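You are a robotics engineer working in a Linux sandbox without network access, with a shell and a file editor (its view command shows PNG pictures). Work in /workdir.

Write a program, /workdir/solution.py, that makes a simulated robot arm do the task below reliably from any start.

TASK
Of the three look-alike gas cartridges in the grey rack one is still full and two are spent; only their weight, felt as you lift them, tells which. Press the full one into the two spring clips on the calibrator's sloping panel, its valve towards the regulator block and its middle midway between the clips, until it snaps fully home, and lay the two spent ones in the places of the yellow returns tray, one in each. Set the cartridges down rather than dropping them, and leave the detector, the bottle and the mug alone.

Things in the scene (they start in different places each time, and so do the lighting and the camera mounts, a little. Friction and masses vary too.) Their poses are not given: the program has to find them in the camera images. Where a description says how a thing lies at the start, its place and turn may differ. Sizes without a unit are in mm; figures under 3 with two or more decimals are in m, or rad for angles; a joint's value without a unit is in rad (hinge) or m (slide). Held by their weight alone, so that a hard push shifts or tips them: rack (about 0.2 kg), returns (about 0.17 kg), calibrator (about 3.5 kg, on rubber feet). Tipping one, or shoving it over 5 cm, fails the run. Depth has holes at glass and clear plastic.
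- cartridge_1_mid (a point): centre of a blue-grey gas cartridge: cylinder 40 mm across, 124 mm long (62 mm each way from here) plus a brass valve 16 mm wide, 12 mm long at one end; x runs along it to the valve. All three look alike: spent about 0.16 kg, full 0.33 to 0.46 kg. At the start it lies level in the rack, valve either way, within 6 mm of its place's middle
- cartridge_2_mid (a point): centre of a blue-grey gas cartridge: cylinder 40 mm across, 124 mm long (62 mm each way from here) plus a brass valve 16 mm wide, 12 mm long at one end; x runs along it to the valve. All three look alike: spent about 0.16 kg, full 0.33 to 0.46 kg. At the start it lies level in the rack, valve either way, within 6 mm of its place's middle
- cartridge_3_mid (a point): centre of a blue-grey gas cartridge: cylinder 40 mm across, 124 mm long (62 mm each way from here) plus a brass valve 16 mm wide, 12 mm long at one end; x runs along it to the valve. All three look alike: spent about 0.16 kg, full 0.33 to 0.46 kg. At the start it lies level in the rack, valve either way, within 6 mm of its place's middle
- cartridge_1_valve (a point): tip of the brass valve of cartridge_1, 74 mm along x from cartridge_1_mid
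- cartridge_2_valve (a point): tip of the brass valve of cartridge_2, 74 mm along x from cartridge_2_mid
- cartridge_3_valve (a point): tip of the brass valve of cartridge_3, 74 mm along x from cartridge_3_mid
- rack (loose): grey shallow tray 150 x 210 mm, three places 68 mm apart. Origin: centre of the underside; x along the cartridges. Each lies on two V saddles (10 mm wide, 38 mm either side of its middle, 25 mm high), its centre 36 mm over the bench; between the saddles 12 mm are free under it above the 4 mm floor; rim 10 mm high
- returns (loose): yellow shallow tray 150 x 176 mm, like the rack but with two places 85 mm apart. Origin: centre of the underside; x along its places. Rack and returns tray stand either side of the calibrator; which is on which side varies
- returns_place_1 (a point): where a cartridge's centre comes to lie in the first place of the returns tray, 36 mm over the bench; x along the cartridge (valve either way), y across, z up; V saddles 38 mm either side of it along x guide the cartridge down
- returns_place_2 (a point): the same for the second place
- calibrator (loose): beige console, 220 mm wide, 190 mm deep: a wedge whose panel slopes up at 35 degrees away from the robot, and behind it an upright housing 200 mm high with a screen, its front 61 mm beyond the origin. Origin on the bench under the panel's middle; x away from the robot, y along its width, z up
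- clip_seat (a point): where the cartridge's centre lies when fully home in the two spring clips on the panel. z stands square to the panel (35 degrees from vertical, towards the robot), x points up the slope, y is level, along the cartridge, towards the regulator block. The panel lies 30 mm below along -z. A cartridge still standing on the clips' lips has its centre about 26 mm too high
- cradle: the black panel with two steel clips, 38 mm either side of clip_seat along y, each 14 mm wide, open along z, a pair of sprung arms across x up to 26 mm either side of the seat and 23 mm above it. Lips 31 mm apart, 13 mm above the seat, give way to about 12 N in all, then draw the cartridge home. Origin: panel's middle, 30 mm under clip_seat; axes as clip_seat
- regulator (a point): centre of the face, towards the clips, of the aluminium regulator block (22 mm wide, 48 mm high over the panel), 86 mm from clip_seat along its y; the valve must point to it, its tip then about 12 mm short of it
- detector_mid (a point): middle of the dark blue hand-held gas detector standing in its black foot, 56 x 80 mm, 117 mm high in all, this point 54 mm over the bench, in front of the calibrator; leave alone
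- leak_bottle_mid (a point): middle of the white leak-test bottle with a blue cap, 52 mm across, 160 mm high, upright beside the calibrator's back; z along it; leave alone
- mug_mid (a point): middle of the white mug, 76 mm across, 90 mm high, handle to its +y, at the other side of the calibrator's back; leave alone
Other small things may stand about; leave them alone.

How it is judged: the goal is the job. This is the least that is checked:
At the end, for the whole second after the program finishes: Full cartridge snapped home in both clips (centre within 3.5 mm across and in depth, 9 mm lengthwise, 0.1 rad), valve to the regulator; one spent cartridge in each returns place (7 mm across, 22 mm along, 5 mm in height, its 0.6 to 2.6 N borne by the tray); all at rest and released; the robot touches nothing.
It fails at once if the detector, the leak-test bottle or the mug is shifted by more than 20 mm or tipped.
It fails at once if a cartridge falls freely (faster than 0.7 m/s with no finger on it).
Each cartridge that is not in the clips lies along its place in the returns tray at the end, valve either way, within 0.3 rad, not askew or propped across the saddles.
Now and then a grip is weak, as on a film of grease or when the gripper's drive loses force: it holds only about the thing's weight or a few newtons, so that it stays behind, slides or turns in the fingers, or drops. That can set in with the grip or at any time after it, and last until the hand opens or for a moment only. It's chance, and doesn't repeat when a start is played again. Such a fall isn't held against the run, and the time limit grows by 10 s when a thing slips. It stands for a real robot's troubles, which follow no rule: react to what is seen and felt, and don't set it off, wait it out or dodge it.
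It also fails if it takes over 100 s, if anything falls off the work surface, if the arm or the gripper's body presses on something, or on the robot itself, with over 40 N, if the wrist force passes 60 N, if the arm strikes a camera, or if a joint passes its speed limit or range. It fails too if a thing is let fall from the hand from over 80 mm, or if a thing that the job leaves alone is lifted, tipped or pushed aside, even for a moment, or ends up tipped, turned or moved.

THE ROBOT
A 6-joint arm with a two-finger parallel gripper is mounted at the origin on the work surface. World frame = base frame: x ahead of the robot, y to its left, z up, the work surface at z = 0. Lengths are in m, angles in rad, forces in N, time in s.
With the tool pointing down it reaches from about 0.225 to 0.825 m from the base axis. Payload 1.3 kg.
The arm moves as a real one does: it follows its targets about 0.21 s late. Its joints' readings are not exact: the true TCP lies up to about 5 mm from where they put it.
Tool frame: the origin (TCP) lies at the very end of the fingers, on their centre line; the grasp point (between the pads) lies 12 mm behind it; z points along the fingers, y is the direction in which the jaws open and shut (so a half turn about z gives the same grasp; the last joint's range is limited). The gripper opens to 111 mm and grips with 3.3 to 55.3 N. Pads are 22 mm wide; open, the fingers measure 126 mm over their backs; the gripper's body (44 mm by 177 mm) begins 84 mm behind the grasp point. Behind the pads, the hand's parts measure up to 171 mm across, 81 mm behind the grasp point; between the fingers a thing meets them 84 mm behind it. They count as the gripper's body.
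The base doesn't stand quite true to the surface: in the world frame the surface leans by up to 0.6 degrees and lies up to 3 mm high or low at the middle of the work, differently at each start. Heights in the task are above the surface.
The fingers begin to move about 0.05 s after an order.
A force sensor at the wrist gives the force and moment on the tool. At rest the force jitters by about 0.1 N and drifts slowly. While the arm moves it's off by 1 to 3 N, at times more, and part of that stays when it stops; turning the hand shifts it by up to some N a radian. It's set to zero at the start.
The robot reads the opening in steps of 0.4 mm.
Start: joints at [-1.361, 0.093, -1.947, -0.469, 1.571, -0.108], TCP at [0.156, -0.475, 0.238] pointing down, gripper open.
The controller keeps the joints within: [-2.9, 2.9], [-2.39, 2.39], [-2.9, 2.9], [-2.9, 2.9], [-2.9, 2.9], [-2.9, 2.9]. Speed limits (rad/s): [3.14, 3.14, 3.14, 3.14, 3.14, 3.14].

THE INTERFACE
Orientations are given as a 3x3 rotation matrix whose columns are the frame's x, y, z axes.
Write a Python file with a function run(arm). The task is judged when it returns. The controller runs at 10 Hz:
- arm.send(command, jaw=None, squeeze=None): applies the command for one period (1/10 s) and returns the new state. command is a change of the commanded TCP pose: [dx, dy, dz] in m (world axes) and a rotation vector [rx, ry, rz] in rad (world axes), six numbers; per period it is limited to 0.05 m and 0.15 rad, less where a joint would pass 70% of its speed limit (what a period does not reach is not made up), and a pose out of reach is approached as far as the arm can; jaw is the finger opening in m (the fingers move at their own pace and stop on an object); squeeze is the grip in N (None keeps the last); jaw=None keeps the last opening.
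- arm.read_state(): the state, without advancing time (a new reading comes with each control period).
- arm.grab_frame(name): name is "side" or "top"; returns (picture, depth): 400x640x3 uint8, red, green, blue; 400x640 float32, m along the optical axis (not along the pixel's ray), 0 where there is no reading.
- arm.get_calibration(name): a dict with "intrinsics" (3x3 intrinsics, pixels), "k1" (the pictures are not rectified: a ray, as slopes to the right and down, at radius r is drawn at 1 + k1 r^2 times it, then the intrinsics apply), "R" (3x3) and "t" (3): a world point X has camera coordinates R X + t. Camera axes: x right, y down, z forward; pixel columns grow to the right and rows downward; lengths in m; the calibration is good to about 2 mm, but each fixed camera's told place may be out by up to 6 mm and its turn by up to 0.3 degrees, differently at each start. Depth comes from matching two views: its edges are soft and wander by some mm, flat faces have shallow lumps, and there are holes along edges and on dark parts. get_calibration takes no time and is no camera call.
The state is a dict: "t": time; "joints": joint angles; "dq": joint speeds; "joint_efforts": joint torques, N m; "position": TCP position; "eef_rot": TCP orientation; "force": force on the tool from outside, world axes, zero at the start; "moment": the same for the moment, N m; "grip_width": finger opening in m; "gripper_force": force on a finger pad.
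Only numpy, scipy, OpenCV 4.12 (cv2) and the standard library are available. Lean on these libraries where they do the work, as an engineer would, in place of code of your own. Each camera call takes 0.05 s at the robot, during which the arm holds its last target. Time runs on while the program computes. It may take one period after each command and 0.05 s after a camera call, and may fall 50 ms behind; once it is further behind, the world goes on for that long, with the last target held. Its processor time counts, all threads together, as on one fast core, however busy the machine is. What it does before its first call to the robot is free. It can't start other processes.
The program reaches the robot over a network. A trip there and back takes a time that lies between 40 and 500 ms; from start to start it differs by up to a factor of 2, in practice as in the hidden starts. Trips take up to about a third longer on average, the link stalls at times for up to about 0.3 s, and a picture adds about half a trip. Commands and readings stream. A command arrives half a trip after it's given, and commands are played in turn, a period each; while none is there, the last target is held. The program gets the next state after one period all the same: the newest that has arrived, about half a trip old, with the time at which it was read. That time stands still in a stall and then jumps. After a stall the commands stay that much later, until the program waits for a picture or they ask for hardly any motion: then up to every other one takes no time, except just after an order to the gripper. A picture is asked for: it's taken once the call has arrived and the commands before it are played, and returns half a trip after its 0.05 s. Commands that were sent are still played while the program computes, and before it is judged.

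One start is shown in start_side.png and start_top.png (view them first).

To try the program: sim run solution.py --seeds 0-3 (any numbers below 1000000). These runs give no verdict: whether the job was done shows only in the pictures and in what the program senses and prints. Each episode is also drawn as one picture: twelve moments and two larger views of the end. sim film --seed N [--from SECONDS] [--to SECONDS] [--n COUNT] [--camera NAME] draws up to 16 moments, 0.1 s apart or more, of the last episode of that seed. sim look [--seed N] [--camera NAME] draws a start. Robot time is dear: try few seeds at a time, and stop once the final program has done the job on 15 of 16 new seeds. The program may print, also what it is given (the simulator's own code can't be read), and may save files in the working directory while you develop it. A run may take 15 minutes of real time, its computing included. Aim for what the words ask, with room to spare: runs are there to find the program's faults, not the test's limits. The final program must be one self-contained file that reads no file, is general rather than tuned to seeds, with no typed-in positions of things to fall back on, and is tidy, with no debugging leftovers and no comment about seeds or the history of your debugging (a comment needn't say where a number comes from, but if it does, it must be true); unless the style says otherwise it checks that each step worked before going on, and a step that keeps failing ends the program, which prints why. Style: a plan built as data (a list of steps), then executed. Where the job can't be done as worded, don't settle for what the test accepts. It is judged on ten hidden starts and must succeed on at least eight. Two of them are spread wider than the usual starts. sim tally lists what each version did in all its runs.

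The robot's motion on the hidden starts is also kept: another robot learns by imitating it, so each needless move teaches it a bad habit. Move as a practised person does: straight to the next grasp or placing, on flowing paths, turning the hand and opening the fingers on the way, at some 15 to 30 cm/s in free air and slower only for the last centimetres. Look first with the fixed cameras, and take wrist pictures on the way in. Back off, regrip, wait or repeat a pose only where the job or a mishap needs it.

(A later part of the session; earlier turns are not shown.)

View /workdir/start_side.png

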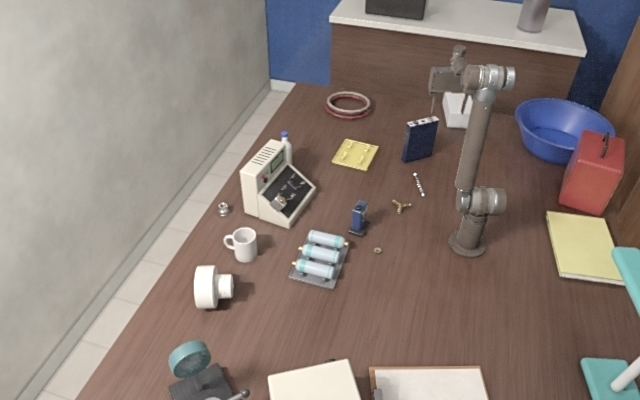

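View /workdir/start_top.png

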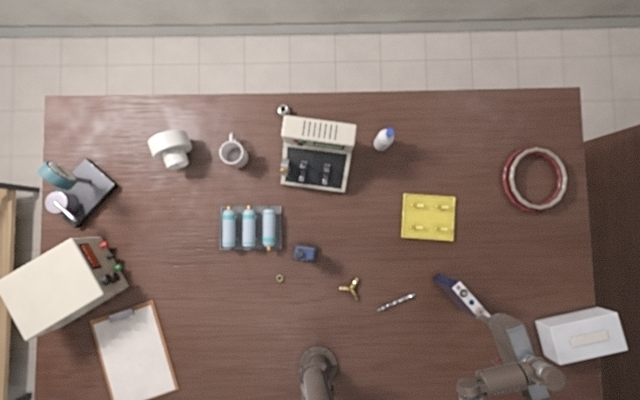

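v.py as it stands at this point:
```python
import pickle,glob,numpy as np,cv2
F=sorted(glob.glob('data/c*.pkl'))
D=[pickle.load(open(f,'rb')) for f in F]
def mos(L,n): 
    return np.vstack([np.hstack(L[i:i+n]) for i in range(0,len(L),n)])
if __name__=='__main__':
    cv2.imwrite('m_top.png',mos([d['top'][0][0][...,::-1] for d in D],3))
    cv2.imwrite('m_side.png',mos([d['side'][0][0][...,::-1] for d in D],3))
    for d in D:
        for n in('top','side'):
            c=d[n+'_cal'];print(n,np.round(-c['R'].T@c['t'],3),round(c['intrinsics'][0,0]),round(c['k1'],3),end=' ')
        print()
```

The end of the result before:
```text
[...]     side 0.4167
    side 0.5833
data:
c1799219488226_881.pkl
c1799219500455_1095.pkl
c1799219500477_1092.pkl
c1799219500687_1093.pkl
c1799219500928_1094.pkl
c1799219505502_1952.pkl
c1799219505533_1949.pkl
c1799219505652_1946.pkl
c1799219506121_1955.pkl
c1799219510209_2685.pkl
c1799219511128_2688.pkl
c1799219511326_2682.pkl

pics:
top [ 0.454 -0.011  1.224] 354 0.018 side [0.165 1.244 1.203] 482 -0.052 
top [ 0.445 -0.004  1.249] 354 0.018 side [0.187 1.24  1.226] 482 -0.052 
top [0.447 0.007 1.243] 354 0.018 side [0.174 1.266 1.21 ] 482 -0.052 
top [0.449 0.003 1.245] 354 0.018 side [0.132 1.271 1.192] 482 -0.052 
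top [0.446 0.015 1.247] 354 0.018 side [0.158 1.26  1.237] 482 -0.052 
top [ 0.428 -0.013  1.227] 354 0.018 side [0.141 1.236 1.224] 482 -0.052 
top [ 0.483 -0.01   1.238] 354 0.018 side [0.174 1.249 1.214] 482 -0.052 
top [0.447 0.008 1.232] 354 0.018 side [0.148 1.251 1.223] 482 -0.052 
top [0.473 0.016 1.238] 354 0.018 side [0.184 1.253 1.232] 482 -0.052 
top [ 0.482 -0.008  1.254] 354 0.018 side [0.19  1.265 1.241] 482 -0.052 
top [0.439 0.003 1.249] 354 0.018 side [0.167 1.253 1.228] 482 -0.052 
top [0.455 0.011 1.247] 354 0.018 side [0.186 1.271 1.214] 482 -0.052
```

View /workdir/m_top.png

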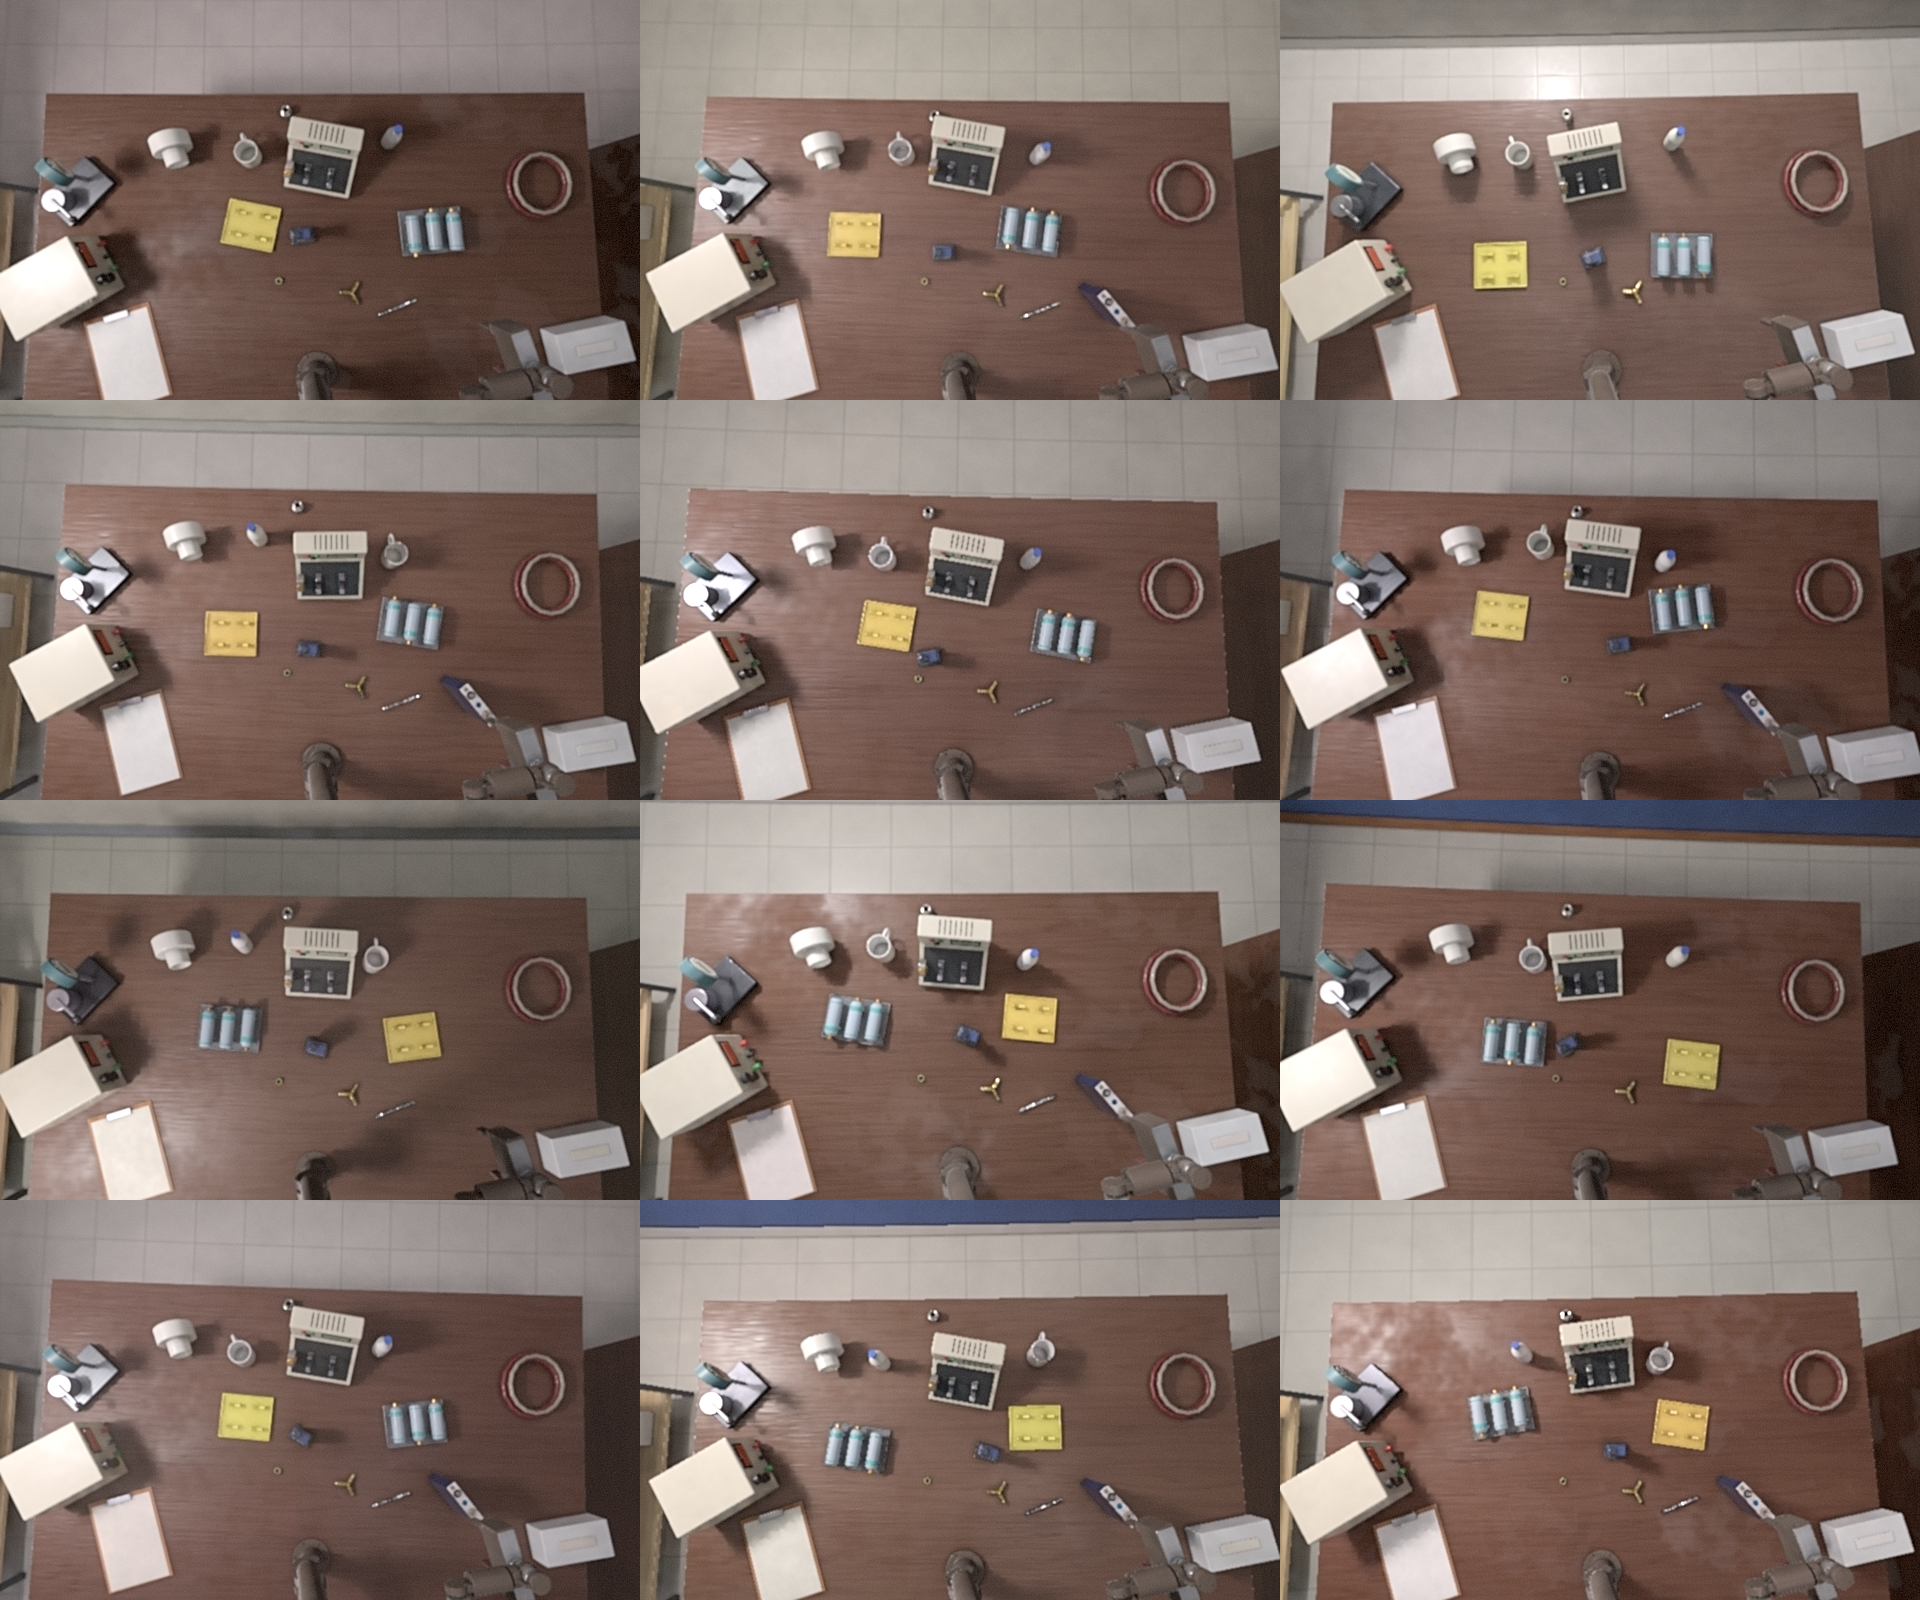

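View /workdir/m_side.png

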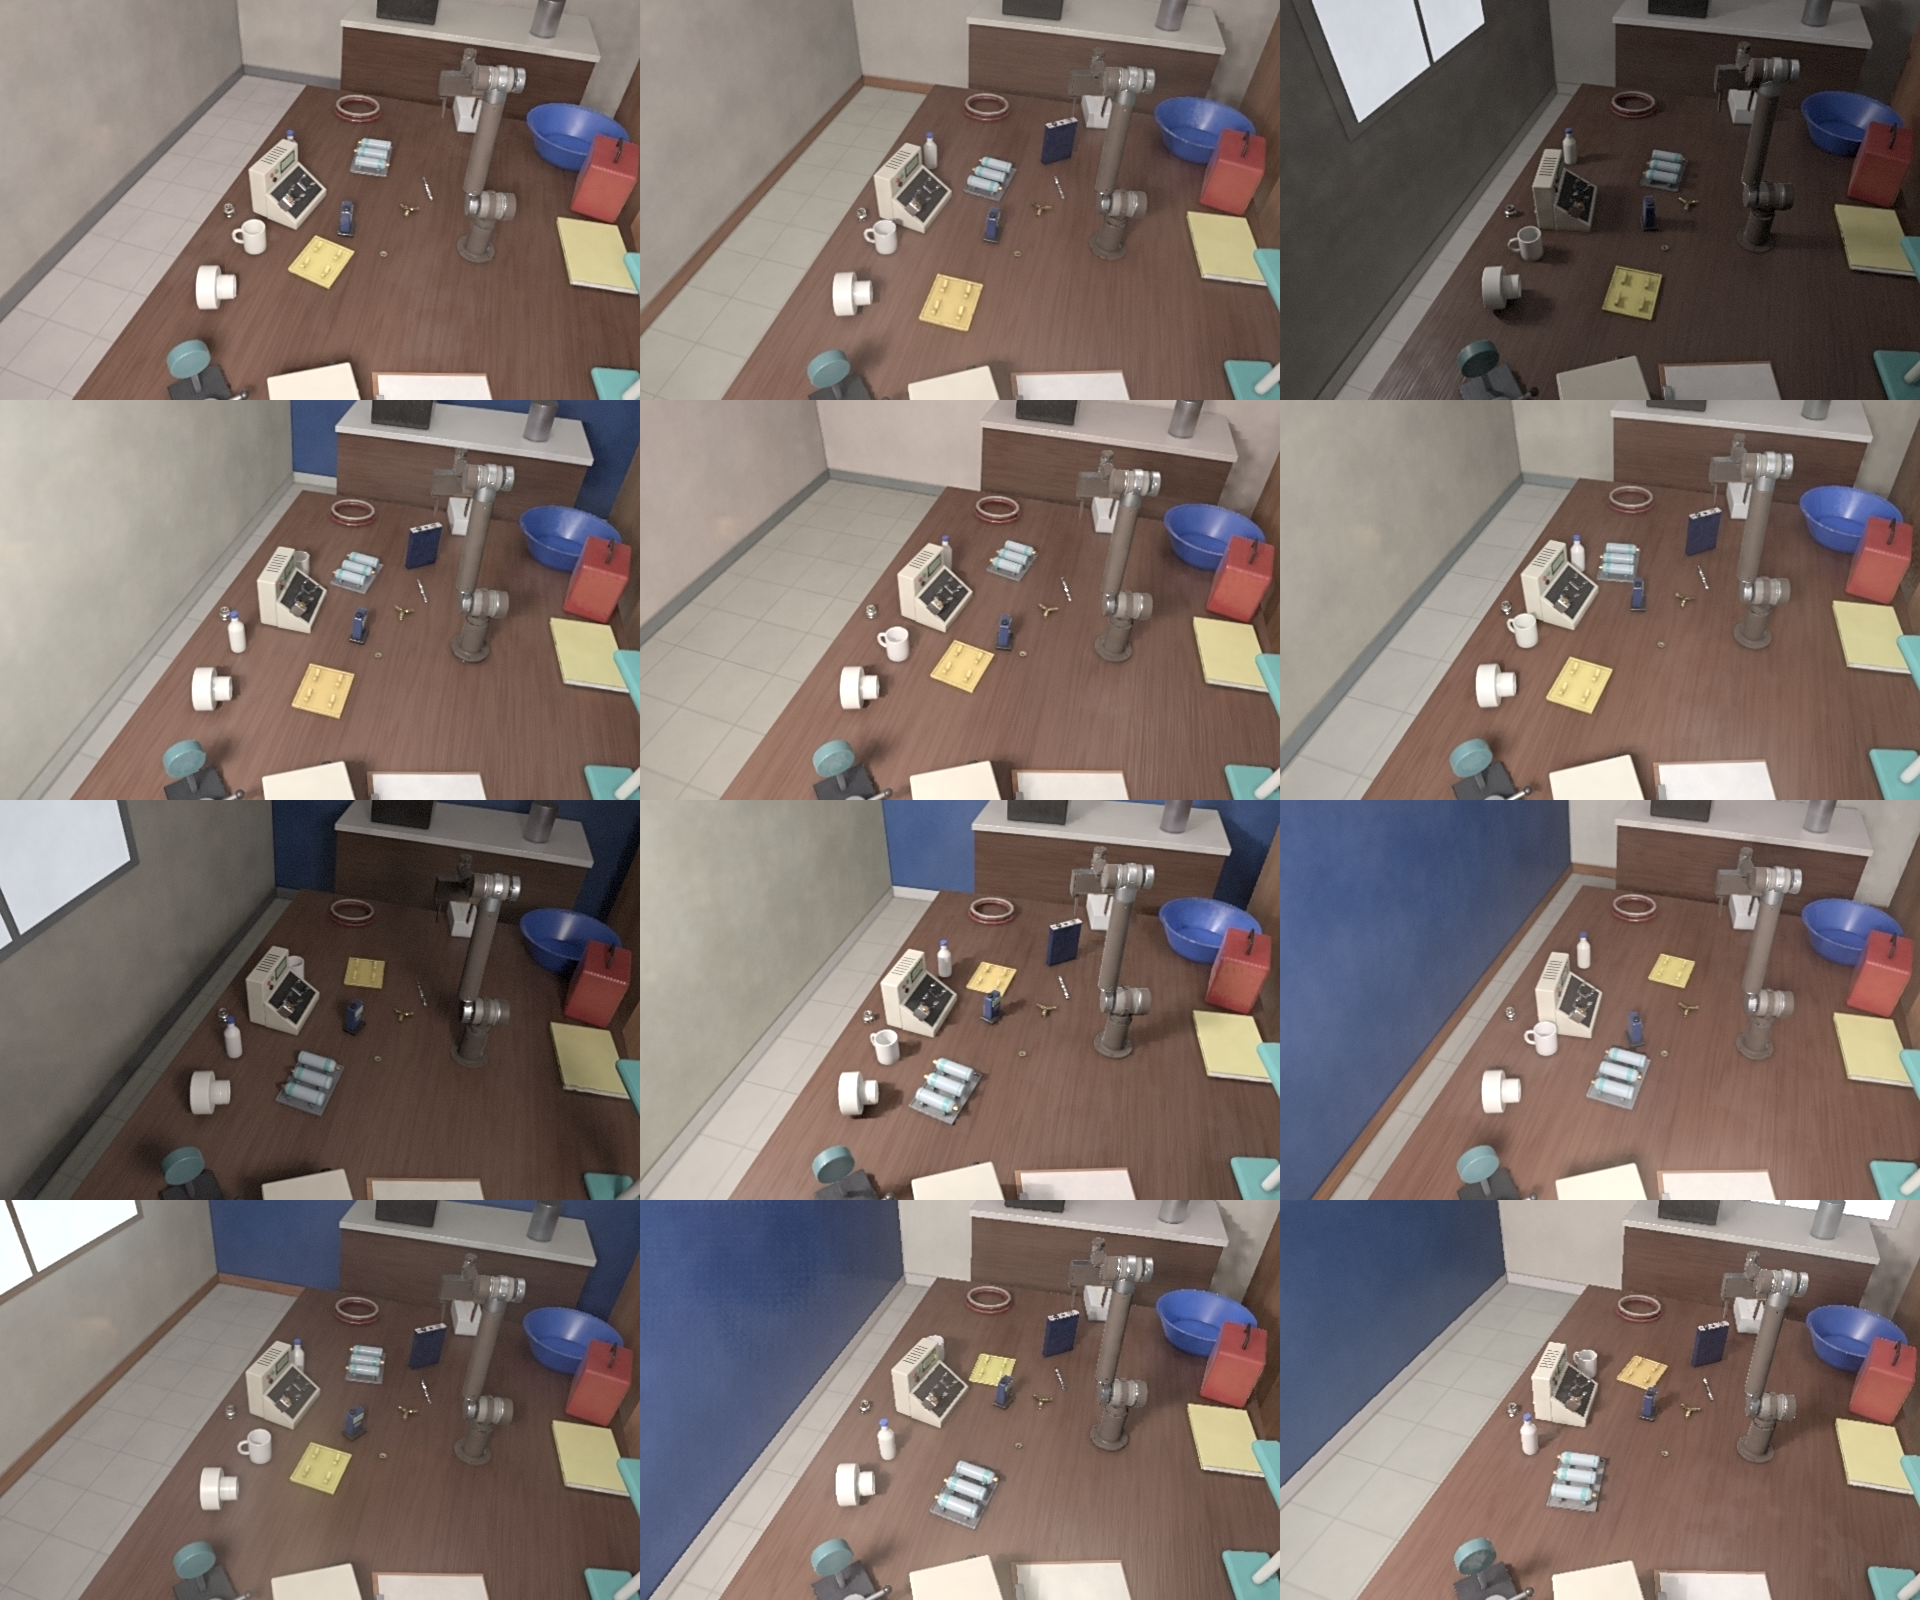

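```bash
cd /workdir; cat > v2.py <<'E'
from v import *
def cloud(dep,c):
    K=c['intrinsics'];v,u=np.mgrid[:400,:640]
    xd=np.dstack([(u-K[0,2])/K[0,0],(v-K[1,2])/K[1,1]]);x=xd.copy()
    for i in range(6): x=xd/(1+c['k1']*(x**2).sum(-1,keepdims=True))
    P=np.dstack([x,np.ones_like(dep)])*dep[...,None]
    return (P-c['t'])@c['R']
if __name__=='__main__':
  for i in (0,7):
    d=D[i];im,dep=d['top'][0];P=cloud(dep,d['top_cal'])
    z=cv2.applyColorMap(np.clip((P[...,2]+.02)/.15*255,0,255).astype('u1'),cv2.COLORMAP_TURBO);z[dep==0]=0
    s=np.s_[100:290,170:490]
    cv2.imwrite(f'z{i}.png',np.vstack([cv2.resize(im[s][...,::-1],None,fx=5,fy=5,interpolation=cv2.INTER_CUBIC),cv2.resize(z[s],None,fx=5,fy=5,interpolation=0)]))
  d=D[7];im,dep=d['side'][0];P=cloud(dep,d['side_cal'])
  z=cv2.applyColorMap(np.clip((P[...,2]+.02)/.15*255,0,255).astype('u1'),cv2.COLORMAP_TURBO);z[dep==0]=0
  s=np.s_[30:330,210:530]
  cv2.imwrite(f'zs.png',np.hstack([cv2.resize(im[s][...,::-1],None,fx=3,fy=3,interpolation=cv2.INTER_CUBIC),cv2.resize(z[s],None,fx=3,fy=3,interpolation=0)]))
  for d in D:
    for n in('top','side'):
      P=cloud(d[n][0][1],d[n+'_cal']);P2=cloud(d[n][1][1],d[n+'_cal'])
      m=(P[...,0]>.2)&(P[...,0]<.8)&(abs(P[...,1])<.5)&(abs(P[...,2])<.02)
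      Q=P[m];k=np.ones(len(Q),bool);A=np.c_[Q[:,0]-.5,Q[:,1],np.ones(len(Q))]
      for j in range(5):
        w=np.linalg.lstsq(A[k],Q[k,2],rcond=None)[0];r=Q[:,2]-A@w;k=abs(r)<2.5*r[k].std()
      print(n,np.round(w*1000,1),round(r[k].std()*1000,1),round(np.median(abs(P2[m][:,2]-Q[:,2]))*1480,1),end=' | ')
    print(d['state']['position'])
E
python3 v2.py
```

View /workdir/z7.png

View /workdir/zs.png

```text
top [-1.7  7.   7.9] 2.7 3.5 | side [-6.3  6.2 -4.7] 3.6 4.5 | [ 0.15557716 -0.47056627  0.22850741]
top [-8.3 -1.  -1.7] 2.8 3.7 | side [-7.   2.8 -3. ] 3.7 4.7 | [ 0.15235299 -0.47151534  0.22852066]
top [-11.6   5.3   0.8] 2.8 3.7 | side [-13.5  -0.2  -3.7] 3.7 4.7 | [ 0.15202421 -0.47160464  0.22851771]
top [ 9.4 -0.3 -2.9] 2.8 3.7 | side [10.  -1.   5.5] 3.9 4.4 | [ 0.15891399 -0.47175981  0.23677487]
top [4.8 6.9 4.2] 2.8 3.6 | side [6.1 8.  3.2] 3.9 4.8 | [ 0.15655454 -0.47029075  0.22850549]
top [ 8.9  7.6 -1.9] 2.7 3.6 | side [4.3 7.3 3.8] 3.7 4.6 | [ 0.15849708 -0.47182884  0.23070003]
top [-6.9 -3.3  1.7] 2.8 3.6 | side [-2.6  1.5 13.9] 3.1 4.3 | [ 0.15302935 -0.47336686  0.2307031 ]
top [-0.8  8.5 -2.6] 2.8 3.6 | side [ 0.9 10.8 -1.1] 4.0 4.7 | [ 0.15592757 -0.47045893  0.22850792]
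top [-4.8 -1.2  1.1] 2.8 3.6 | side [-5.4 -2.1  1.8] 4.0 4.6 | [ 0.15442327 -0.47296271  0.23067879]
top [-8.5  7.6 -0.5] 2.8 3.7 | side [-11.4   6.9  -3.9] 4.0 4.7 | [ 0.15300596 -0.47093168  0.23382182]
top [ 0.2 -3.9 -0.2] 2.8 3.7 | side [ 3.4 -3.9 -0.1] 3.8 4.6 | [ 0.1560542  -0.47046382  0.22849128]
top [-5.9 -3.9 -1.7] 2.8 3.7 | side [ -6.1   0.1 -13.9] 3.3 4.5 | [ 0.15249157 -0.47354378  0.23070869]
```

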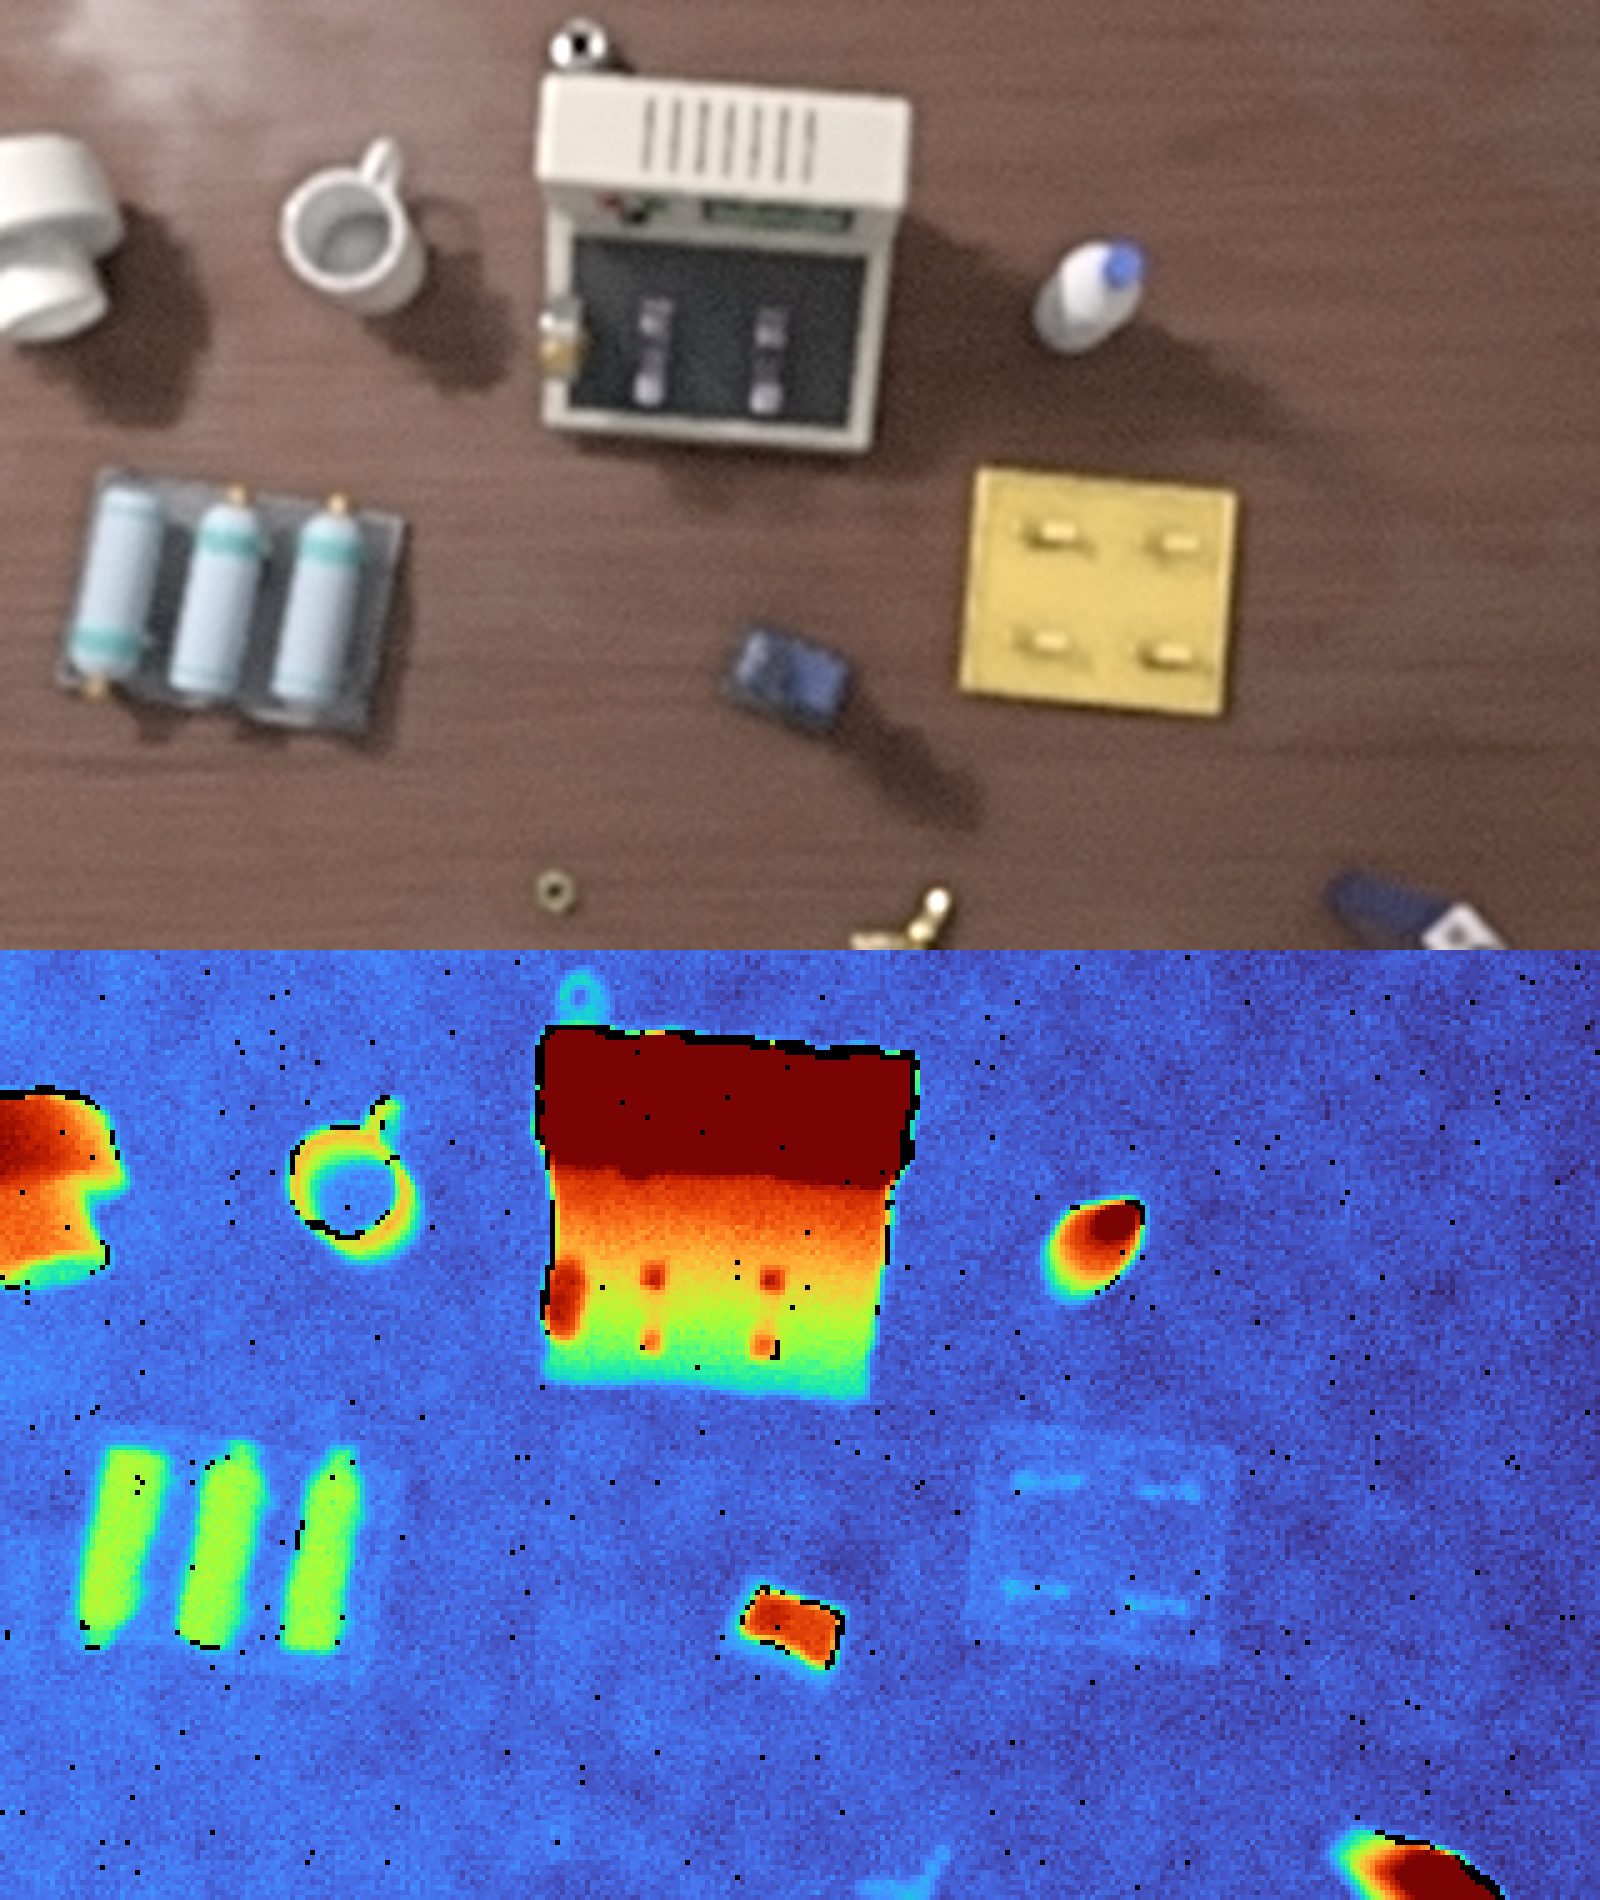

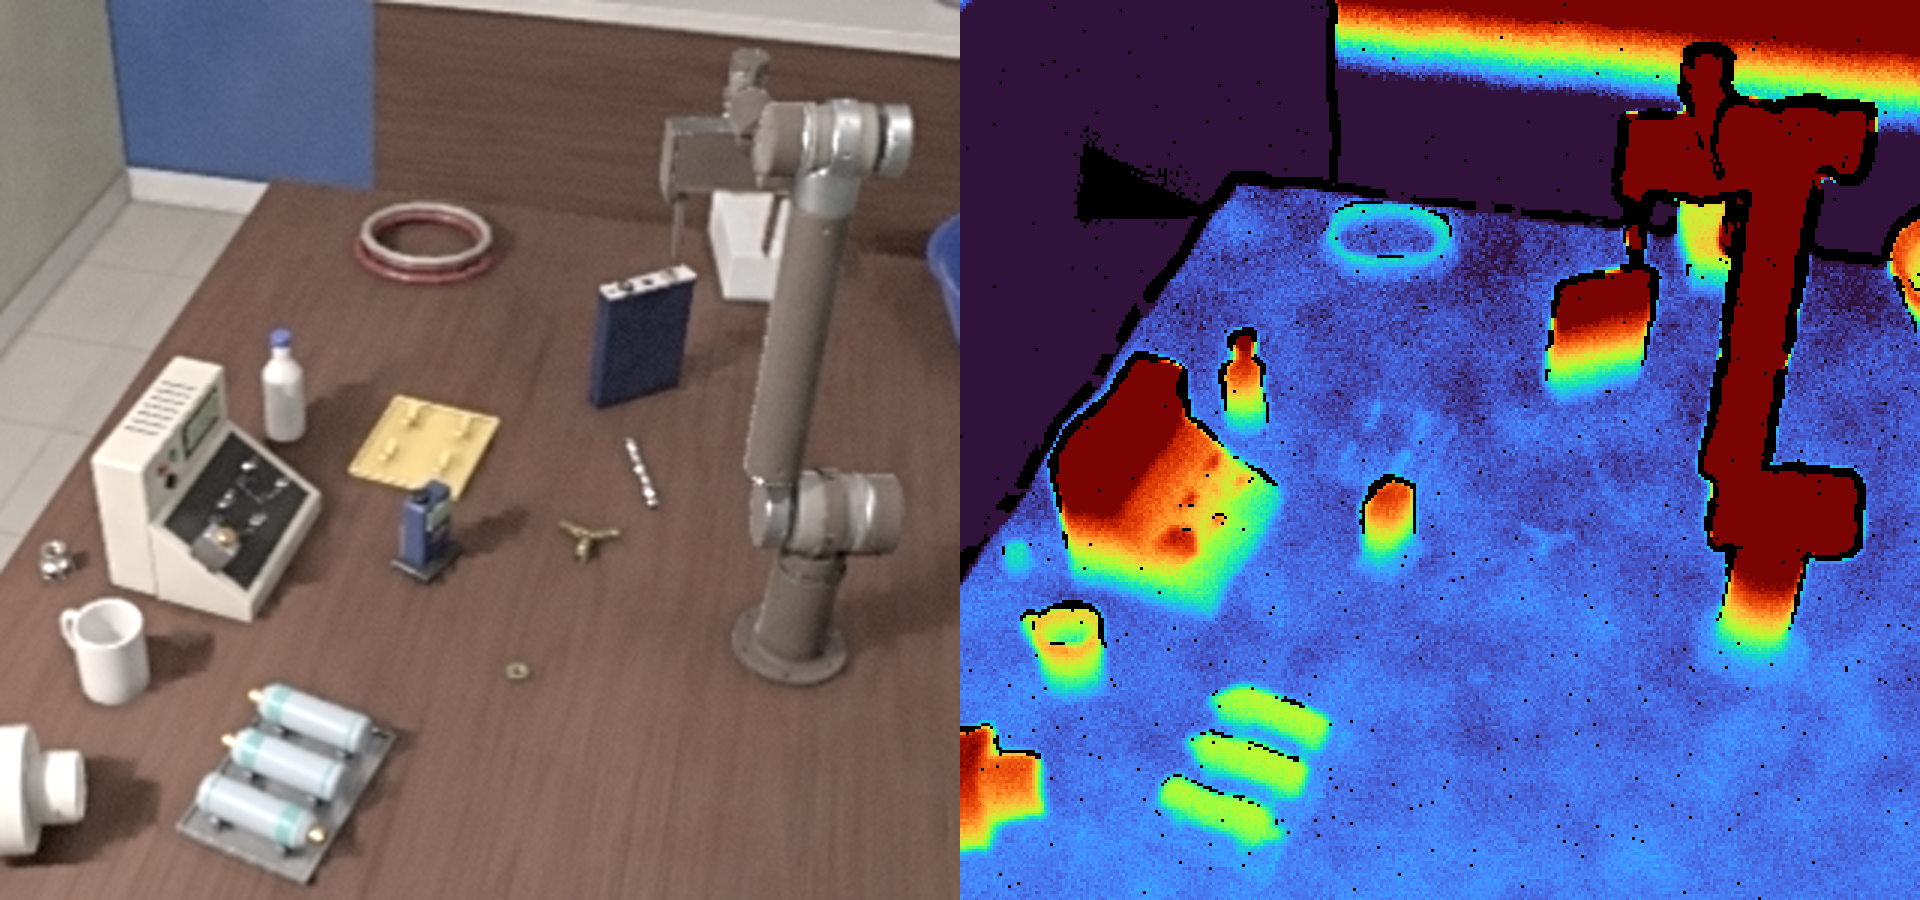

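```bash
cd /workdir; cat > v3.py <<'E'
from v2 import *
from scipy import ndimage as ni
np.set_printoptions(precision=3,suppress=True,linewidth=160)
def level(d,n):
    dep=d[n][0][1];P=cloud(dep,d[n+'_cal'])
    m=(P[...,0]>.15)&(P[...,0]<.8)&(abs(P[...,1])<.55)&(abs(P[...,2])<.035)&(dep>0)
    Q=P[m];k=np.ones(len(Q),bool);A=np.c_[Q[:,0],Q[:,1],np.ones(len(Q))]
    for j in range(6):
        w=np.linalg.lstsq(A[k],Q[k,2],rcond=None)[0];r=Q[:,2]-A@w;k=abs(r)<2.3*r[k].std()
    from scipy.spatial.transform import Rotation as Ro
    Rl=Ro.from_rotvec([-w[1],w[0],0]).as_matrix()
    o=np.array([.5,0,w@[.5,0,1]]);c=dict(d[n+'_cal'])
    c['t']=c['t']+c['R']@(o-Rl.T@[.5,0,0]);c['R']=c['R']@Rl.T
    return c,cloud(dep,c)
def proj(c,X):
    p=X@c['R'].T+c['t'];x=p[...,:2]/p[...,2:];x=x*(1+c['k1']*(x**2).sum(-1,keepdims=True))
    return (x*c['intrinsics'][0,0]+c['intrinsics'][:2,2]).astype('f4')
def samp(im,c,X):
    u=proj(c,X);return cv2.remap(im,u[...,0],u[...,1],cv2.INTER_CUBIC)
if __name__=='__main__':
  L=[];prof=[];L2=[]
  for d in D:
    c,P=level(d,'top');im=d['top'][0][0]
    m=(abs(P[...,2]-.2)<.012)&(P[...,0]>.4)&(abs(P[...,1])<.3)
    lab,n=ni.label(m);k=np.argmax(np.bincount(lab.ravel())[1:])+1
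    Q=P[lab==k];(cx,cy),(w,h),a=cv2.minAreaRect(Q[:,:2].astype('f4'))
    if w>h:w,h,a=h,w,a+90
    a=np.radians((a+90)%180-90);R=np.array([[np.cos(a),-np.sin(a),0],[np.sin(a),np.cos(a),0],[0,0,1]])
    o=np.array([cx,cy,0])-R[:,0]*(.061+.032)
    Ql=(P-o)@R;m=(abs(Ql[...,1])<.02)&(Ql[...,0]>-.05)&(Ql[...,0]<.04)
    h0=np.median(Ql[m][:,2]-Ql[m][:,0]*np.tan(np.radians(35)))
    print(np.array([cx,cy,w,h,a,np.median(Q[:,2]),h0]))
    s,t=np.mgrid[.13:-.13:-.0005,.13:-.13:-.0005]
    X=np.dstack([s*np.cos(.611),t,h0+s*np.sin(.611)])@R.T+o
    L.append(samp(im,c,X)[...,::-1])
    prof.append(Ql[(abs(Ql[...,1])<.1)&(abs(Ql[...,0])<.15)])
  cv2.imwrite('a.png',mos(L,4))
  Q=np.vstack(prof);I=np.zeros((900,1200),'u1');I[np.clip(880-(Q[:,2]*4000).astype(int),0,899),np.clip((Q[:,0]*4000+600).astype(int),0,1199)]=255;cv2.imwrite('b.png',I)
  for d in D:
    for n in('top','side'):
      c,P=level(d,n);im=d[n][0][0].astype(float)
      m=(abs(P[...,2]-.052)<.008)&(P[...,0]>.25)&(P[...,0]<.6)&(abs(P[...,1])<.5)&(im[...,2]>im[...,0])
      y=(abs(P[...,2]-.004)<.008)&(P[...,0]>.25)&(P[...,0]<.6)&(abs(P[...,1])<.5)
      yy=y&(im[...,1]>1.35*im[...,2])
      print(n,np.median(im[m],0),np.median(im[yy],0),np.median(im[y],0),end='')
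    print()
E
python3 v3.py
```

View /workdir/a.png

View /workdir/b.png

```text
[ 0.747 -0.03   0.067  0.217 -0.185  0.2    0.074]
[ 0.763 -0.017  0.067  0.213 -0.164  0.2    0.075]
[0.729 0.048 0.067 0.213 0.183 0.199 0.072]
[ 0.707 -0.015  0.068  0.215  0.024  0.2    0.075]
[ 0.725 -0.025  0.065  0.213 -0.174  0.199  0.075]
[ 0.743  0.008  0.066  0.214 -0.121  0.2    0.074]
[ 0.739 -0.015  0.067  0.213 -0.054  0.2    0.076]
[ 0.756  0.006  0.066  0.216 -0.092  0.2    0.073]
[0.724 0.031 0.066 0.213 0.109 0.2   0.075]
[ 0.767 -0.028  0.07   0.214 -0.144  0.2    0.074]
[ 0.7   -0.016  0.069  0.212 -0.156  0.199  0.073]
[0.769 0.001 0.07  0.213 0.107 0.2   0.073]
top [154. 165. 174.] [201. 182. 108.] [96. 71. 62.]side [196. 202. 207.] [233. 213. 145.] [119.  90.  78.]
top [169. 182. 190.] [228. 198. 124.] [124.  96.  87.]side [184.  192.  195.5] [225. 197. 136.] [125.  97.  85.]
top [179. 193. 201.] [222. 206. 120.] [123.  98.  89.]side [110. 117. 120.] [134. 125.  82.] [62. 49. 43.]
top [154. 169. 177.] [219. 186. 116.] [117.  90.  80.]side [191. 202. 205.] [234. 204. 141.] [130. 101.  88.]
top [169. 182. 192.] [223. 193. 117.] [117.  89.  80.]side [199. 206. 208.] [241. 211. 145.] [132. 101.  88.]
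top [155. 166. 178.] [212. 189. 117.] [106.  76.  67.]side [188. 199. 203.] [237. 216. 148.] [128.  97.  83.]
top [152. 168. 175.] [181. 159.  95.] [111.  88.  78.]side [136. 141. 145.] [136. 119.  77.] [74. 56. 49.]
top [180.5 200.  210. ] [219. 191. 113.] [117.  89.  78.]side [222. 231. 236.] [234. 205. 142.] [128.  99.  86.]
top [153. 168. 176.] [181. 165.  97.] [103.  74.  64.]side [215. 223. 228.] [216. 197. 133.] [137. 106.  95.]
top [162. 174. 184.] [215. 201. 118.] [112.  86.  78.]side [163. 171. 173.] [198. 187. 125.] [107.  85.  74.]
top [157.  173.  180.5] [201. 189. 107.] [122.  95.  84.]side [214. 222. 226.] [216.  202.5 138. ] [134. 108.  96.]
top [183. 198. 207.] [211. 175. 104.] [120.  86.  74.]side [220. 228. 232.] [221. 188. 131.] [132. 100.  88.]
```

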